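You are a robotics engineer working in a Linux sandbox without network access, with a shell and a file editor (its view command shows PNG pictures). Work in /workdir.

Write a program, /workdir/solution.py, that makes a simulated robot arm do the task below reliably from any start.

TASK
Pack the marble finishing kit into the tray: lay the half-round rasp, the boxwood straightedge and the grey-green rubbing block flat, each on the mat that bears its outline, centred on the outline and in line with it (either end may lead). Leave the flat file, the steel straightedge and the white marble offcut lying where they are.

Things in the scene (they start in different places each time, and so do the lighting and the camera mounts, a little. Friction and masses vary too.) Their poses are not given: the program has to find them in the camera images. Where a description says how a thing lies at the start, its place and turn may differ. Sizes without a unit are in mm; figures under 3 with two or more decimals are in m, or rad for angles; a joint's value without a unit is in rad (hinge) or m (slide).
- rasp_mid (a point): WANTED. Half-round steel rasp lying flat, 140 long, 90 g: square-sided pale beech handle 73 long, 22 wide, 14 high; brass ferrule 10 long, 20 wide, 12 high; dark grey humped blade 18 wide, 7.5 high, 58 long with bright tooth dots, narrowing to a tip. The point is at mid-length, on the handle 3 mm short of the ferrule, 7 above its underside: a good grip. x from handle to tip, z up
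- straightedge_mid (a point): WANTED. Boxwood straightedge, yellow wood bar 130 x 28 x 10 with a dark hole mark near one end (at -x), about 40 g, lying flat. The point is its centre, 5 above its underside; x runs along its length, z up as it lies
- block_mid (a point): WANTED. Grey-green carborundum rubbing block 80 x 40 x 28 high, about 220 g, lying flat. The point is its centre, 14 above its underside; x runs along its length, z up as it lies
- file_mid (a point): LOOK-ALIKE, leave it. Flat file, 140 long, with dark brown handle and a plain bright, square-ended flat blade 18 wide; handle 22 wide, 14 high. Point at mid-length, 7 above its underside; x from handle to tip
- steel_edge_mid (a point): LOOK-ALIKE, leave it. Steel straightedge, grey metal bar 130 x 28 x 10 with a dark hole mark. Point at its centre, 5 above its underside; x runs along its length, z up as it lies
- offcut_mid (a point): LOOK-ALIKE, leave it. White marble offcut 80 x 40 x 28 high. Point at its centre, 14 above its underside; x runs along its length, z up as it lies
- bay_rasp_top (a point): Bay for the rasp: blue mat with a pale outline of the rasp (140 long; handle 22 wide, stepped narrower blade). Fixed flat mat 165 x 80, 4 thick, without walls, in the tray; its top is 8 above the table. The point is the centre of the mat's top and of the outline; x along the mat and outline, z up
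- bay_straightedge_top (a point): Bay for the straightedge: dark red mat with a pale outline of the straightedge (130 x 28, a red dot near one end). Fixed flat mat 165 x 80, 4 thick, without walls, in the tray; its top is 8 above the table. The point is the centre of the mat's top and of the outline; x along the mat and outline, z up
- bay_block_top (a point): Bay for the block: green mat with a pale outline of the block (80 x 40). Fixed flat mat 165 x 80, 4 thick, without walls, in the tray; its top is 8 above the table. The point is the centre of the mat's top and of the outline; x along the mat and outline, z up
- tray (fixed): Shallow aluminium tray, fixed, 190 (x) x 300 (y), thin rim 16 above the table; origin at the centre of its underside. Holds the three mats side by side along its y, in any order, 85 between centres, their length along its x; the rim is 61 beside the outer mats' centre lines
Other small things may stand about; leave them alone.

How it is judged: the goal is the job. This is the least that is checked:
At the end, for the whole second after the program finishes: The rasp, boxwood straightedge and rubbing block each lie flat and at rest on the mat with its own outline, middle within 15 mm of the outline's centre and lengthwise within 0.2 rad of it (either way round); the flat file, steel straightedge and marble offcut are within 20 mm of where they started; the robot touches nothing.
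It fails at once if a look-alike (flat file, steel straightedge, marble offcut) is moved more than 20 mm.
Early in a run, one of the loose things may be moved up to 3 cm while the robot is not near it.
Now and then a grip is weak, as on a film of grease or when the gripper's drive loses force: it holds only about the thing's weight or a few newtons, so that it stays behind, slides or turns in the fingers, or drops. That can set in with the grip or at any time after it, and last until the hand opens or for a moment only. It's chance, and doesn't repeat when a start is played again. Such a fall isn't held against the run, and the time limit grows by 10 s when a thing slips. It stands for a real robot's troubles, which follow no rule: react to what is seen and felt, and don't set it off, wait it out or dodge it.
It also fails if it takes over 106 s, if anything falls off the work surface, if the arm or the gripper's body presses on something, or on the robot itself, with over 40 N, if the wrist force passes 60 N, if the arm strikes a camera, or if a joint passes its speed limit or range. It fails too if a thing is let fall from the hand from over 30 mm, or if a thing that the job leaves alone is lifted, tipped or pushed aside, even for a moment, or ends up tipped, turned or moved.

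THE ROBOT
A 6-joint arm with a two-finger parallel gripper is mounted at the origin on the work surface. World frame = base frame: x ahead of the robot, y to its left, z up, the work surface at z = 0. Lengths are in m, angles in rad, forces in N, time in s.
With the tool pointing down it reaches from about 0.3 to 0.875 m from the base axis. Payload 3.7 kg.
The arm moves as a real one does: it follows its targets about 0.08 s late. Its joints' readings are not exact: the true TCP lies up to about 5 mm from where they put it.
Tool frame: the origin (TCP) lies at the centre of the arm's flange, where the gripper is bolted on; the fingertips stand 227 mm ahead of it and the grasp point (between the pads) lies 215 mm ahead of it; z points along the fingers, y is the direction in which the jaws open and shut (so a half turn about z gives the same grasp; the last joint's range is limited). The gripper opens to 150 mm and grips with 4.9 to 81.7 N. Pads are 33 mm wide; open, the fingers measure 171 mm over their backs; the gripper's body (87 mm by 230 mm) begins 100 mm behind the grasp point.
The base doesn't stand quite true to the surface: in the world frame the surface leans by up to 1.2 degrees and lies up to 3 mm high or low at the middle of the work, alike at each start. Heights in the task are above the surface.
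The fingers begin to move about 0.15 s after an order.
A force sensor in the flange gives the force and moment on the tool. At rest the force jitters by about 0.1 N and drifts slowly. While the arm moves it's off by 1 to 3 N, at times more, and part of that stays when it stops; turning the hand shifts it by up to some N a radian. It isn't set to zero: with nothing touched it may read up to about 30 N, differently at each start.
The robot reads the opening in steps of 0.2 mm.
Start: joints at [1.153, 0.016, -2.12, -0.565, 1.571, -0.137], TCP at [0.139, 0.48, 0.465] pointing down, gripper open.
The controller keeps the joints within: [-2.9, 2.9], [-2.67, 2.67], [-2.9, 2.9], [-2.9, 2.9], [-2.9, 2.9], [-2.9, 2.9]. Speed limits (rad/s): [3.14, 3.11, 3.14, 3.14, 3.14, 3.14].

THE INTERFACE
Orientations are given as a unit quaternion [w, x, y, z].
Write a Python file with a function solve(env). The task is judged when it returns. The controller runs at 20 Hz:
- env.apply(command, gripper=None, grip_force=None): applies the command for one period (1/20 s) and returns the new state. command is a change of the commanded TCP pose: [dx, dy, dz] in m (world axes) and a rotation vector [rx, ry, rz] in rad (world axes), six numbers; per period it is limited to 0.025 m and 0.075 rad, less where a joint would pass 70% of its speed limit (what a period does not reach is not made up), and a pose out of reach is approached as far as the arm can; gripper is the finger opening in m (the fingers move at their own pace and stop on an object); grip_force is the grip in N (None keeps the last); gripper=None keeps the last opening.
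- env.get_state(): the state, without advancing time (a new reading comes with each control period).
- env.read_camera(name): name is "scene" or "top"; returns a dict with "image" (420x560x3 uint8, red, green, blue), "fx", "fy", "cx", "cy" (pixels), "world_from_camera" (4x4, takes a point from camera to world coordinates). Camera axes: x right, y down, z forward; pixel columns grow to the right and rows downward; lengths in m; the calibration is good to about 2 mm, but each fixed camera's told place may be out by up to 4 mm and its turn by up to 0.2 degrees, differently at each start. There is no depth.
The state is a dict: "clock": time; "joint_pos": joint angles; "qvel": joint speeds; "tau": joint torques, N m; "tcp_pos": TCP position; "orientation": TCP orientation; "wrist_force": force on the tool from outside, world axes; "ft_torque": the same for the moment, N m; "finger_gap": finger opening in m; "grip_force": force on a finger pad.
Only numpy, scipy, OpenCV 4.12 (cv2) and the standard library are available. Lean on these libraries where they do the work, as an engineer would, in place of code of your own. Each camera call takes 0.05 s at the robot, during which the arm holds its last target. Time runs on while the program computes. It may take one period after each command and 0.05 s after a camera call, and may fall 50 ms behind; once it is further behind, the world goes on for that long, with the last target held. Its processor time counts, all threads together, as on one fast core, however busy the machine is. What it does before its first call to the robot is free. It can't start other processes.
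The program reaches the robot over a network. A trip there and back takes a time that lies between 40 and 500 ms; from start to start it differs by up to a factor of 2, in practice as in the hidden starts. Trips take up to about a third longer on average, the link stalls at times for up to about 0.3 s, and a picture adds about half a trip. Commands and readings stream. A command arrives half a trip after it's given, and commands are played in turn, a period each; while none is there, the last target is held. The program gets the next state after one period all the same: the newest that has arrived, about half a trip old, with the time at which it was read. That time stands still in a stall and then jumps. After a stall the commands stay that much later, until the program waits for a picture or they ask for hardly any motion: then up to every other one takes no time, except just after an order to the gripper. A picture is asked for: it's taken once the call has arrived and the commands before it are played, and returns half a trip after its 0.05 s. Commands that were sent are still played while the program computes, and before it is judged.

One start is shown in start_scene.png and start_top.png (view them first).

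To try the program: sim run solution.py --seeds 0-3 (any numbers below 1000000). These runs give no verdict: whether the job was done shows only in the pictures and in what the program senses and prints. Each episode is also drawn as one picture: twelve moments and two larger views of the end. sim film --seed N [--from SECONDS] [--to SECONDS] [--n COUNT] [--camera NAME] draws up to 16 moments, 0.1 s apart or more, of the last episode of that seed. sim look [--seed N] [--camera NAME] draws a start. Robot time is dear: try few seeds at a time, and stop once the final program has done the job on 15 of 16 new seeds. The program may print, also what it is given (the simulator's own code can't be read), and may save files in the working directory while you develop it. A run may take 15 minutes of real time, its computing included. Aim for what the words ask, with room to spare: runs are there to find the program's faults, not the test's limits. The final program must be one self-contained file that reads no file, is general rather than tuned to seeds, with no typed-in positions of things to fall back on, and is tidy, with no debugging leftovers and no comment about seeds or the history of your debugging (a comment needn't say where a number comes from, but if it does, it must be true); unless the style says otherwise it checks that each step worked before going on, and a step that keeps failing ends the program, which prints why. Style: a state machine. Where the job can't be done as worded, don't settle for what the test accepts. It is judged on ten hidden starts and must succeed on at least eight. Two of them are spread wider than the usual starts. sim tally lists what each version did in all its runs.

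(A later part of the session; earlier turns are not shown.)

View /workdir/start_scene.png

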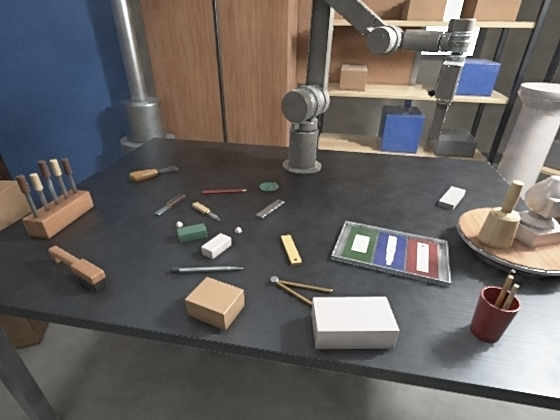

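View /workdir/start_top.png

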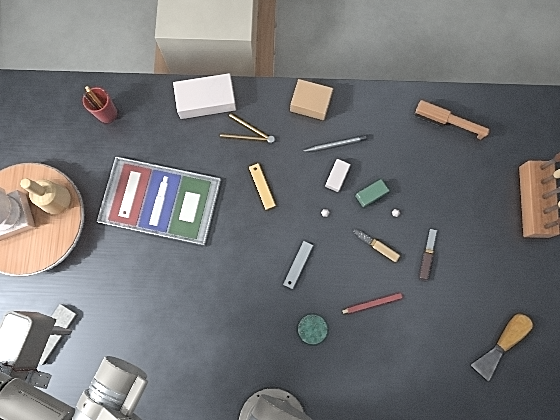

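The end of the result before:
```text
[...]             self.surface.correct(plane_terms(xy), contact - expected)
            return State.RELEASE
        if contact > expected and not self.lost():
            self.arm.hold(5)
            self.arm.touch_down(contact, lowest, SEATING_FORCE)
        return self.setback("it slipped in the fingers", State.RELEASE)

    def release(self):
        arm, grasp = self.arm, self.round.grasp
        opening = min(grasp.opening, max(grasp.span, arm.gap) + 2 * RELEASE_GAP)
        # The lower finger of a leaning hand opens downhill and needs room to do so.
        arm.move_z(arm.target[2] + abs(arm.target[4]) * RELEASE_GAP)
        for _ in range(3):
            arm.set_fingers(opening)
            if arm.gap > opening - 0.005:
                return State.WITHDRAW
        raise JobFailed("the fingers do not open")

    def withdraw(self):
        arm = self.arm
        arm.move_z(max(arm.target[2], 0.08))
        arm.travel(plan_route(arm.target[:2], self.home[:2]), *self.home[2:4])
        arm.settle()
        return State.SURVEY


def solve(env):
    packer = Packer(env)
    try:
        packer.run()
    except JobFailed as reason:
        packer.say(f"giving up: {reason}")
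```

```bash
cd /workdir; md5sum solution.py; sim run solution.py --seeds 300-305 > f1.txt; cat > sm.sh <<'E'
awk '/from their/{l=$0;next} /all three|giving up/{print l} !/printed|drawn/{sub(/peaks \(.*limit\): /,"");print}' $@
E
sh sm.sh f1.txt
```

```text
c5f933950e997093f0d80cdebcbc5fdc  solution.py
seed 300: ran (60.84 s, 1.02 s of it while the program computed)
  {'wrist_N': 21.23, 'joint_speed': 0.53}
      2.9 s: rasp: something moved since the survey
     59.1 s: from their outlines: rasp 5 mm 0.01 rad, straightedge 2 mm 0.01 rad, block 5 mm 0.02 rad
     59.1 s: all three things lie on their outlines
seed 301: ran (51.85 s, 0.84 s of it while the program computed)
  {'wrist_N': 26.43, 'joint_speed': 0.34}
     50.2 s: from their outlines: rasp 5 mm 0.00 rad, straightedge 2 mm 0.00 rad, block 2 mm 0.01 rad
     50.2 s: all three things lie on their outlines
seed 302: ran (80.56 s, 1.48 s of it while the program computed)
  {'wrist_N': 20.45, 'joint_speed': 0.57}
      3.5 s: block: something moved since the survey
     78.8 s: from their outlines: rasp 3 mm 0.00 rad, straightedge 2 mm 0.00 rad, block 2 mm 0.01 rad
     78.8 s: all three things lie on their outlines
seed 303: ran (81.48 s, 1.48 s of it while the program computed)
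  {'wrist_N': 26.65, 'joint_speed': 0.36}
      3.5 s: rasp: something moved since the survey
     79.7 s: from their outlines: rasp 4 mm 0.00 rad, straightedge 3 mm 0.01 rad, block 2 mm 0.03 rad
     79.7 s: all three things lie on their outlines
seed 304: ran (54.05 s, 0.89 s of it while the program computed)
  {'wrist_N': 23.29, 'joint_speed': 0.35}
     52.4 s: from their outlines: rasp 5 mm 0.01 rad, straightedge 5 mm 0.01 rad, block 3 mm 0.01 rad
     52.4 s: all three things lie on their outlines
seed 305: ran (54.74 s, 0.8 s of it while the program computed)
  {'wrist_N': 21.54, 'joint_speed': 0.51}
     53.1 s: from their outlines: rasp 4 mm 0.00 rad, straightedge 3 mm 0.01 rad, block 1 mm 0.02 rad
     53.1 s: all three things lie on their outlines
6 run
```

```bash
cd /workdir; sim run solution.py --seeds 306-310 > f2.txt; sh sm.sh f2.txt
```

```text
seed 306: ran (52.1 s, 0.8 s of it while the program computed)
  {'wrist_N': 27.46, 'joint_speed': 0.57}
     50.4 s: from their outlines: rasp 7 mm 0.00 rad, straightedge 1 mm 0.00 rad, block 3 mm 0.00 rad
     50.4 s: all three things lie on their outlines
seed 307: ran (51.31 s, 0.9 s of it while the program computed)
  {'wrist_N': 29.33, 'joint_speed': 0.61}
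     49.6 s: from their outlines: rasp 2 mm 0.00 rad, straightedge 1 mm 0.00 rad, block 5 mm 0.02 rad
     49.6 s: all three things lie on their outlines
seed 308: ran (62.88 s, 1.04 s of it while the program computed)
  {'wrist_N': 18.75, 'joint_speed': 0.43}
     41.1 s: block: it slipped out on lifting
     61.2 s: from their outlines: rasp 4 mm 0.00 rad, straightedge 1 mm 0.01 rad, block 2 mm 0.00 rad
     61.2 s: all three things lie on their outlines
seed 309: ran (50.98 s, 0.83 s of it while the program computed)
  {'wrist_N': 22.21, 'joint_speed': 0.35}
     49.3 s: from their outlines: rasp 2 mm 0.01 rad, straightedge 4 mm 0.01 rad, block 2 mm 0.00 rad
     49.3 s: all three things lie on their outlines
seed 310: ran (50.29 s, 0.85 s of it while the program computed)
  {'wrist_N': 27.73, 'joint_speed': 0.43}
     48.6 s: from their outlines: rasp 3 mm 0.02 rad, straightedge 5 mm 0.00 rad, block 2 mm 0.01 rad
     48.6 s: all three things lie on their outlines
5 run
```

```bash
cd /workdir; sim run solution.py --seeds 311-315 > f3.txt; sh sm.sh f3.txt; mkdir -p fin; for s in $(seq 300 315); do cp $(sim film --seed $s --n 2 --camera top | awk '{print $NF}') fin/$s.png; done; python3 -c "
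import cv2,numpy as np
D=[];T=[]
for s in range(300,316):
    im=cv2.imread(f'fin/{s}.png'); a,b=im[:,:600].astype('f'),im[:,600:].astype('f')
    D.append(np.clip(128+2*(b-a),0,255).astype('uint8')[110:380,50:520]); T.append(im[:,600:][110:380,50:520])
for n,L in(('m.png',T),('m2.png',D)): cv2.imwrite(n,np.vstack([np.hstack(L[i*4:i*4+4]) for i in range(4)]))"; sim tally; md5sum solution.py
```

View /workdir/m.png

View /workdir/m2.png

```text
seed 311: ran (52.8 s, 0.81 s of it while the program computed)
  {'wrist_N': 23.82, 'joint_speed': 0.37}
     51.1 s: from their outlines: rasp 5 mm 0.01 rad, straightedge 3 mm 0.01 rad, block 1 mm 0.00 rad
     51.1 s: all three things lie on their outlines
seed 312: ran (81.68 s, 1.43 s of it while the program computed)
  {'wrist_N': 22.53, 'joint_speed': 0.37}
      3.5 s: rasp: something moved since the survey
     61.0 s: rasp: it slipped in the fingers
     79.9 s: from their outlines: rasp 4 mm 0.00 rad, straightedge 1 mm 0.01 rad, block 1 mm 0.00 rad
     79.9 s: all three things lie on their outlines
seed 313: ran (54.03 s, 0.79 s of it while the program computed)
  {'wrist_N': 23.53, 'joint_speed': 0.48}
     52.3 s: from their outlines: rasp 2 mm 0.00 rad, straightedge 2 mm 0.00 rad, block 4 mm 0.00 rad
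     52.3 s: all three things lie on their outlines
seed 314: ran (98.27 s, 1.42 s of it while the program computed)
  {'wrist_N': 23.51, 'joint_speed': 0.52}
     78.8 s: rasp: it slipped in the fingers
     96.5 s: from their outlines: rasp 1 mm 0.01 rad, straightedge 2 mm 0.01 rad, block 2 mm 0.02 rad
     96.5 s: all three things lie on their outlines
seed 315: ran (52.0 s, 0.78 s of it while the program computed)
  {'wrist_N': 26.0, 'joint_speed': 0.49}
     50.3 s: from their outlines: rasp 2 mm 0.01 rad, straightedge 4 mm 0.01 rad, block 3 mm 0.02 rad
     50.3 s: all three things lie on their outlines
5 run
versions 1-1: 20 runs
version 2, probe2.py: 1 runs, on seeds 0; peak wrist force 38 N, highest fall 0 mm, largest shift of a thing to be left alone 0 mm
version 3, dev.py: 4 runs, on seeds 0-3; peak wrist force 27 N, highest fall 1 mm, largest shift of a thing to be left alone 0 mm
version 4, dev.py: 6 runs, on seeds 0-5; peak wrist force 0 N, highest fall 0 mm, largest shift of a thing to be left alone 0 mm
version 5, dev.py: 10 runs, on seeds 0-9; peak wrist force 28 N, highest fall 0 mm, largest shift of a thing to be left alone 0 mm
version 6, dev_inj.py: 4 runs, on seeds 8,10-12; peak wrist force 34 N, highest fall 34 mm, largest shift of a thing to be left alone 0 mm
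version 7, solution.py: 10 runs, on seeds 100-109; peak wrist force 26 N, highest fall 13 mm, largest shift of a thing to be left alone 0 mm
version 8, dev.py: 1 runs, on seeds 106; peak wrist force 19 N, highest fall 0 mm, largest shift of a thing to be left alone 0 mm
version 9, solution.py: 6 runs, on seeds 200-205; peak wrist force 24 N, highest fall 7 mm, largest shift of a thing to be left alone 0 mm
version 10, dev.py: 1 runs, on seeds 204; peak wrist force 22 N, highest fall 6 mm, largest shift of a thing to be left alone 0 mm
version 11, dev.py: 3 runs, on seeds 0,3,204; peak wrist force 27 N, highest fall 2 mm, largest shift of a thing to be left alone 0 mm
version 12, dev.py: 1 runs, on seeds 3; peak wrist force 25 N, highest fall 1 mm, largest shift of a thing to be left alone 0 mm
version 13, solution.py as it stands: 16 runs, on seeds 300-315; peak wrist force 29 N, highest fall 1 mm, largest shift of a thing to be left alone 0 mm
c5f933950e997093f0d80cdebcbc5fdc  solution.py
```

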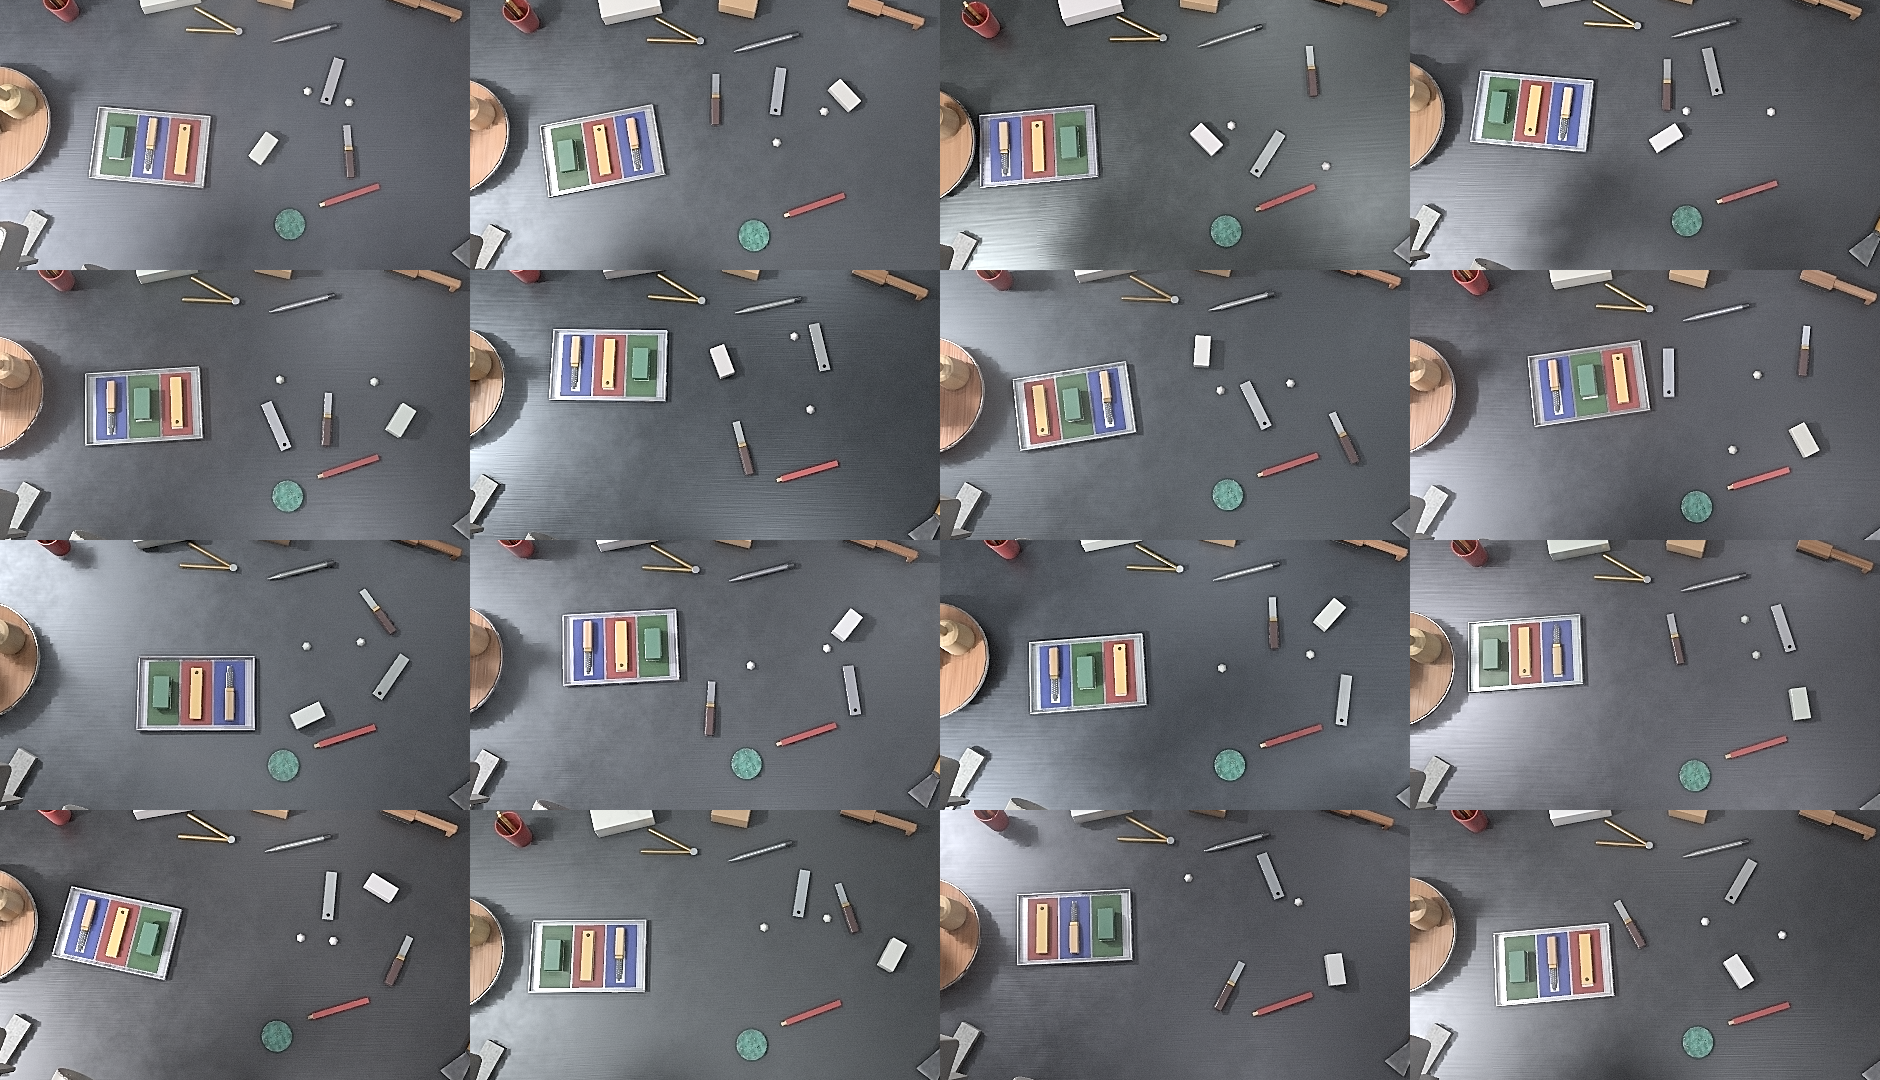

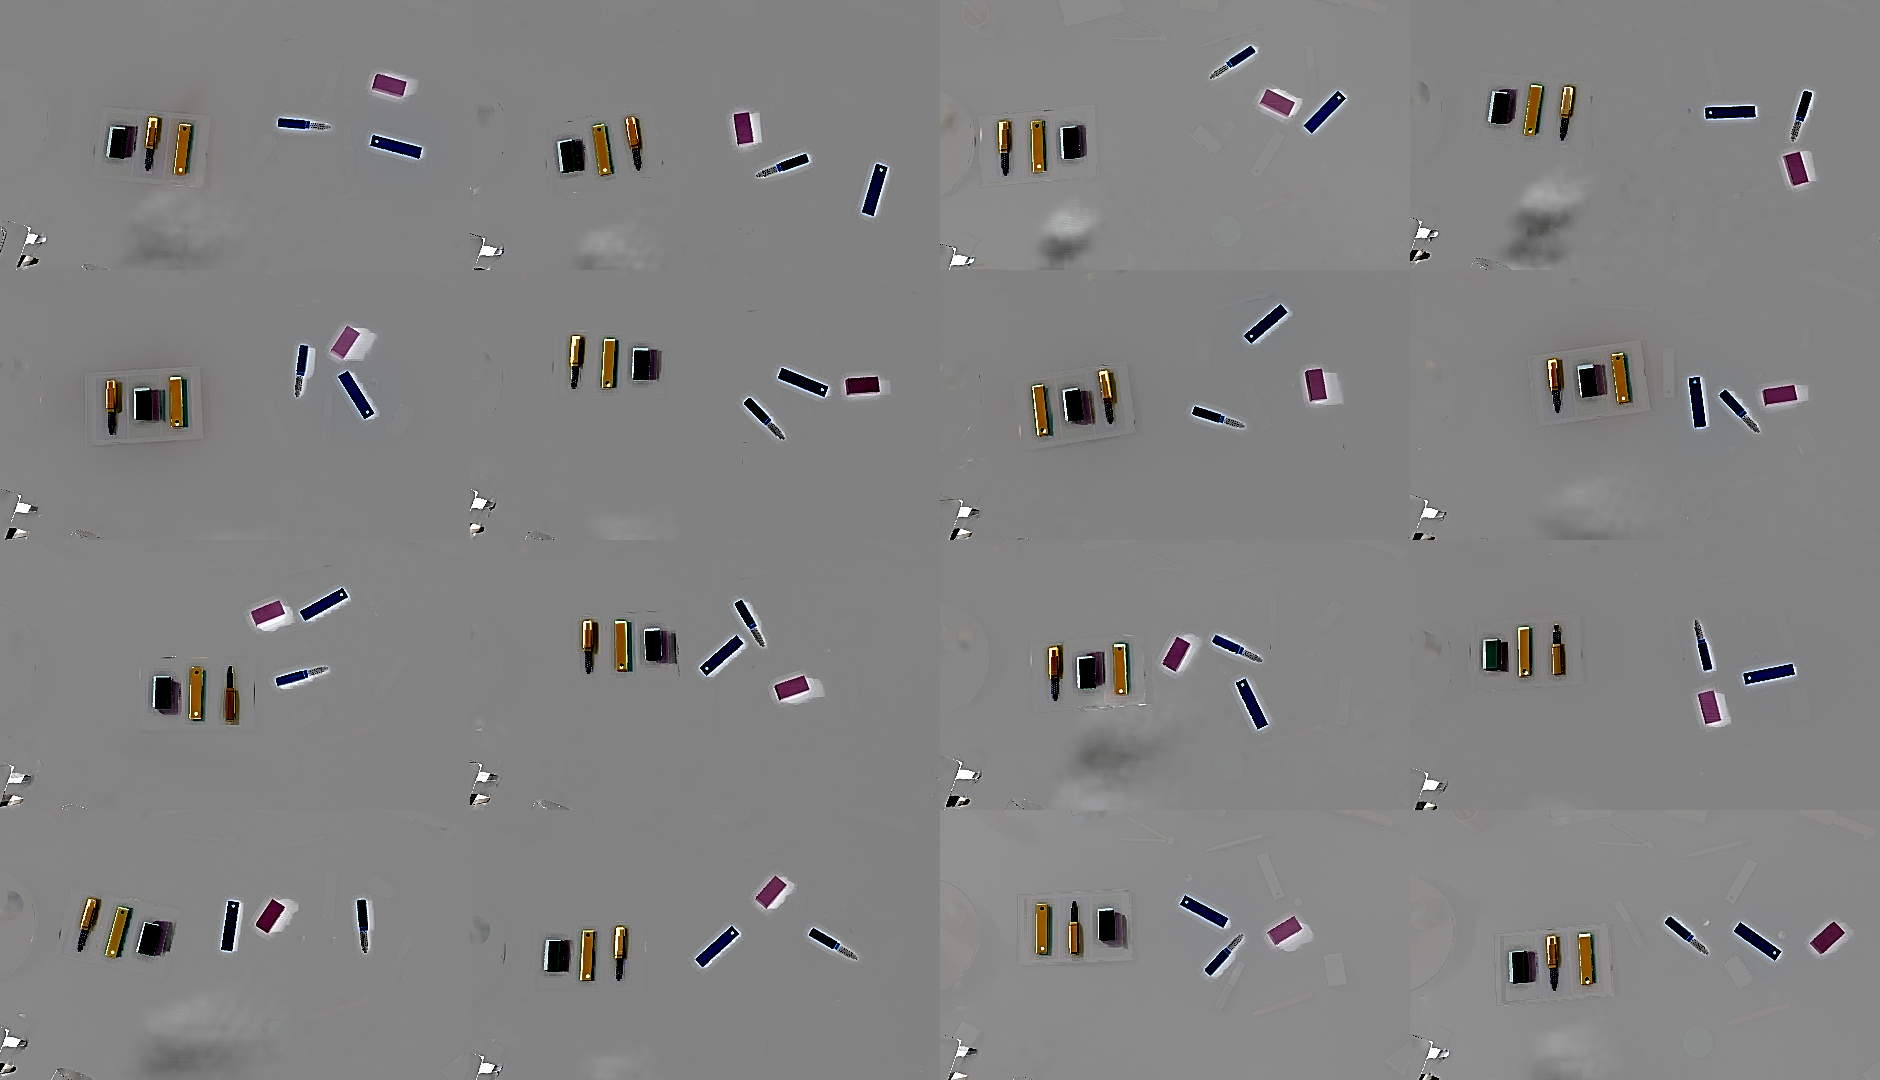

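```bash
cd /workdir; cat f1.txt f3.txt | awk '/^seed/{p=/^seed (302|303|312|314):/} p'; mkdir -p dev; mv data old looks fin m*.png *.txt sm.sh dev/; for f in *.py; do [ $f = solution.py ] || mv $f dev/; done; rm -rf __pycache__; ls
```

```text
seed 302: ran (80.56 s, 1.48 s of it while the program computed)
  peaks (forces smoothed over 0.04 s; joint_speed as a share of its limit): {'wrist_N': 20.45, 'joint_speed': 0.57}
  printed:
      0.0 s: from their outlines: rasp 632 mm 1.07 rad, straightedge 750 mm 0.88 rad, block 545 mm 0.98 rad
      3.5 s: block: something moved since the survey
      6.1 s: from their outlines: rasp 632 mm 1.07 rad, straightedge 753 mm 0.88 rad, block 545 mm 1.00 rad
     26.4 s: from their outlines: rasp 632 mm 1.06 rad, straightedge 753 mm 0.88 rad, block 8 mm 0.00 rad
     43.0 s: from their outlines: rasp 632 mm 1.06 rad, straightedge 2 mm 0.00 rad, block 9 mm 0.02 rad
     60.0 s: from their outlines: rasp 3 mm 0.01 rad, straightedge 2 mm 0.00 rad, block 9 mm 0.02 rad
     78.8 s: from their outlines: rasp 3 mm 0.00 rad, straightedge 2 mm 0.00 rad, block 2 mm 0.01 rad
     78.8 s: all three things lie on their outlines
seed 303: ran (81.48 s, 1.48 s of it while the program computed)
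  peaks (forces smoothed over 0.04 s; joint_speed as a share of its limit): {'wrist_N': 26.65, 'joint_speed': 0.36}
  printed:
      0.0 s: from their outlines: rasp 618 mm 0.25 rad, straightedge 520 mm 1.46 rad, block 784 mm 0.36 rad
      3.5 s: rasp: something moved since the survey
      6.3 s: from their outlines: rasp 618 mm 0.26 rad, straightedge 520 mm 1.44 rad, block 780 mm 0.36 rad
     23.3 s: from their outlines: rasp 618 mm 0.25 rad, straightedge 2 mm 0.03 rad, block 780 mm 0.36 rad
     43.4 s: from their outlines: rasp 618 mm 0.25 rad, straightedge 2 mm 0.00 rad, block 8 mm 0.01 rad
     61.2 s: from their outlines: rasp 4 mm 0.00 rad, straightedge 3 mm 0.01 rad, block 8 mm 0.03 rad
     79.7 s: from their outlines: rasp 4 mm 0.00 rad, straightedge 3 mm 0.01 rad, block 2 mm 0.03 rad
     79.7 s: all three things lie on their outlines
seed 312: ran (81.68 s, 1.43 s of it while the program computed)
  peaks (forces smoothed over 0.04 s; joint_speed as a share of its limit): {'wrist_N': 22.53, 'joint_speed': 0.37}
  printed:
      0.0 s: from their outlines: rasp 728 mm 0.27 rad, straightedge 297 mm 0.08 rad, block 322 mm 0.37 rad
      3.5 s: rasp: something moved since the survey
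      6.3 s: from their outlines: rasp 747 mm 0.28 rad, straightedge 297 mm 0.08 rad, block 322 mm 0.38 rad
     20.9 s: from their outlines: rasp 747 mm 0.28 rad, straightedge 2 mm 0.01 rad, block 322 mm 0.38 rad
     41.7 s: from their outlines: rasp 748 mm 0.28 rad, straightedge 2 mm 0.01 rad, block 2 mm 0.01 rad
     61.0 s: rasp: it slipped in the fingers
     63.5 s: from their outlines: rasp 52 mm 0.01 rad, straightedge 2 mm 0.00 rad, block 1 mm 0.00 rad
     79.9 s: from their outlines: rasp 4 mm 0.00 rad, straightedge 1 mm 0.01 rad, block 1 mm 0.00 rad
     79.9 s: all three things lie on their outlines
seed 314: ran (98.27 s, 1.42 s of it while the program computed)
  peaks (forces smoothed over 0.04 s; joint_speed as a share of its limit): {'wrist_N': 23.51, 'joint_speed': 0.52}
  printed:
      0.0 s: from their outlines: rasp 405 mm 0.80 rad, straightedge 431 mm 1.02 rad, block 469 mm 1.07 rad
     15.6 s: from their outlines: rasp 405 mm 0.80 rad, straightedge 24 mm 0.00 rad, block 469 mm 1.07 rad
     29.4 s: from their outlines: rasp 405 mm 0.80 rad, straightedge 2 mm 0.02 rad, block 469 mm 1.07 rad
     49.1 s: from their outlines: rasp 405 mm 0.80 rad, straightedge 2 mm 0.02 rad, block 2 mm 0.02 rad
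     64.1 s: from their outlines: rasp 56 mm 0.01 rad, straightedge 2 mm 0.01 rad, block 2 mm 0.01 rad
     78.8 s: rasp: it slipped in the fingers
     81.3 s: from their outlines: rasp 58 mm 0.00 rad, straightedge 2 mm 0.03 rad, block 1 mm 0.00 rad
     96.5 s: from their outlines: rasp 1 mm 0.01 rad, straightedge 2 mm 0.01 rad, block 2 mm 0.02 rad
     96.5 s: all three things lie on their outlines
dev
pics
solution.py
start_scene.png
start_top.png
```

```bash
cd /workdir/dev; f(){ cp $(sim film --seed $1 --from $2 --to $3 --n 2 --camera top | awk '{print $NF}') q$4.png; }; f 312 41.8 63.6 0; f 314 0.2 15.7 1; f 314 49.2 64.2 2; f 314 81.4 96.5 3; f 314 2.0 2.4 4; python3 -c "
import cv2,numpy as np
R=[]
for i in range(5):
    im=cv2.imread(f'q{i}.png'); R.append(np.hstack([im[150:330,80:520],im[150:330,680:1120]]))
cv2.imwrite('m.png',cv2.resize(np.vstack(R),None,fx=2.1,fy=2.1,interpolation=cv2.INTER_CUBIC))"
```

View /workdir/dev/m.png

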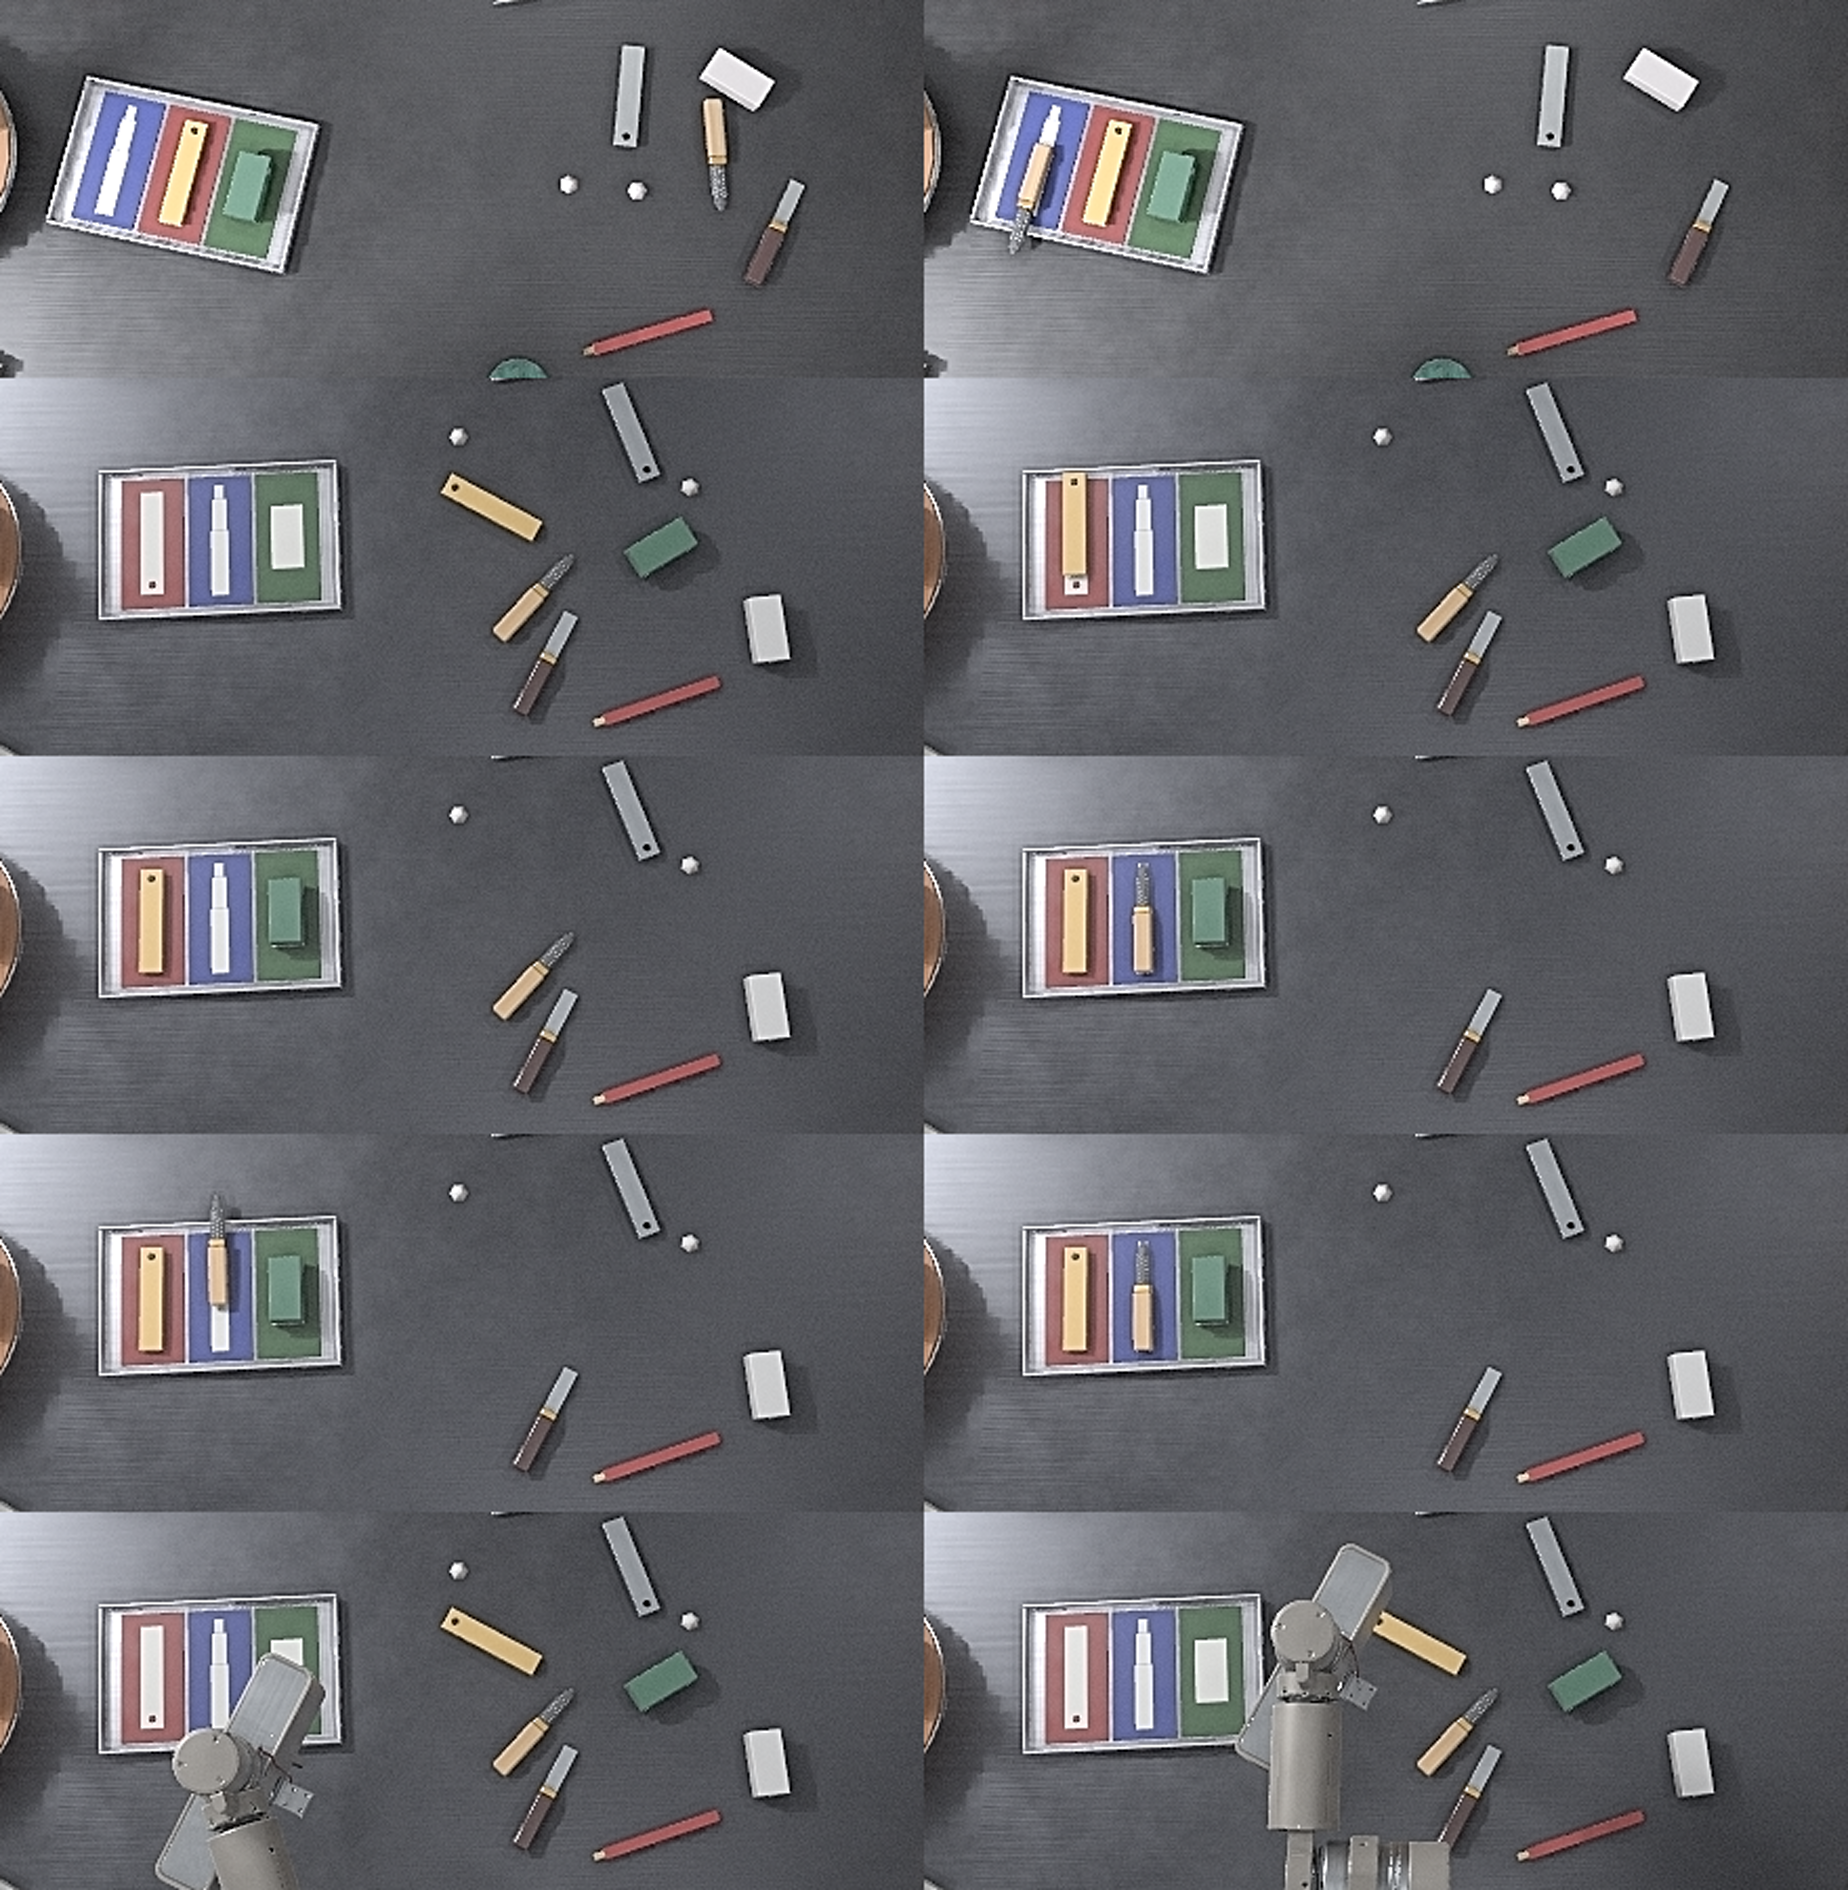

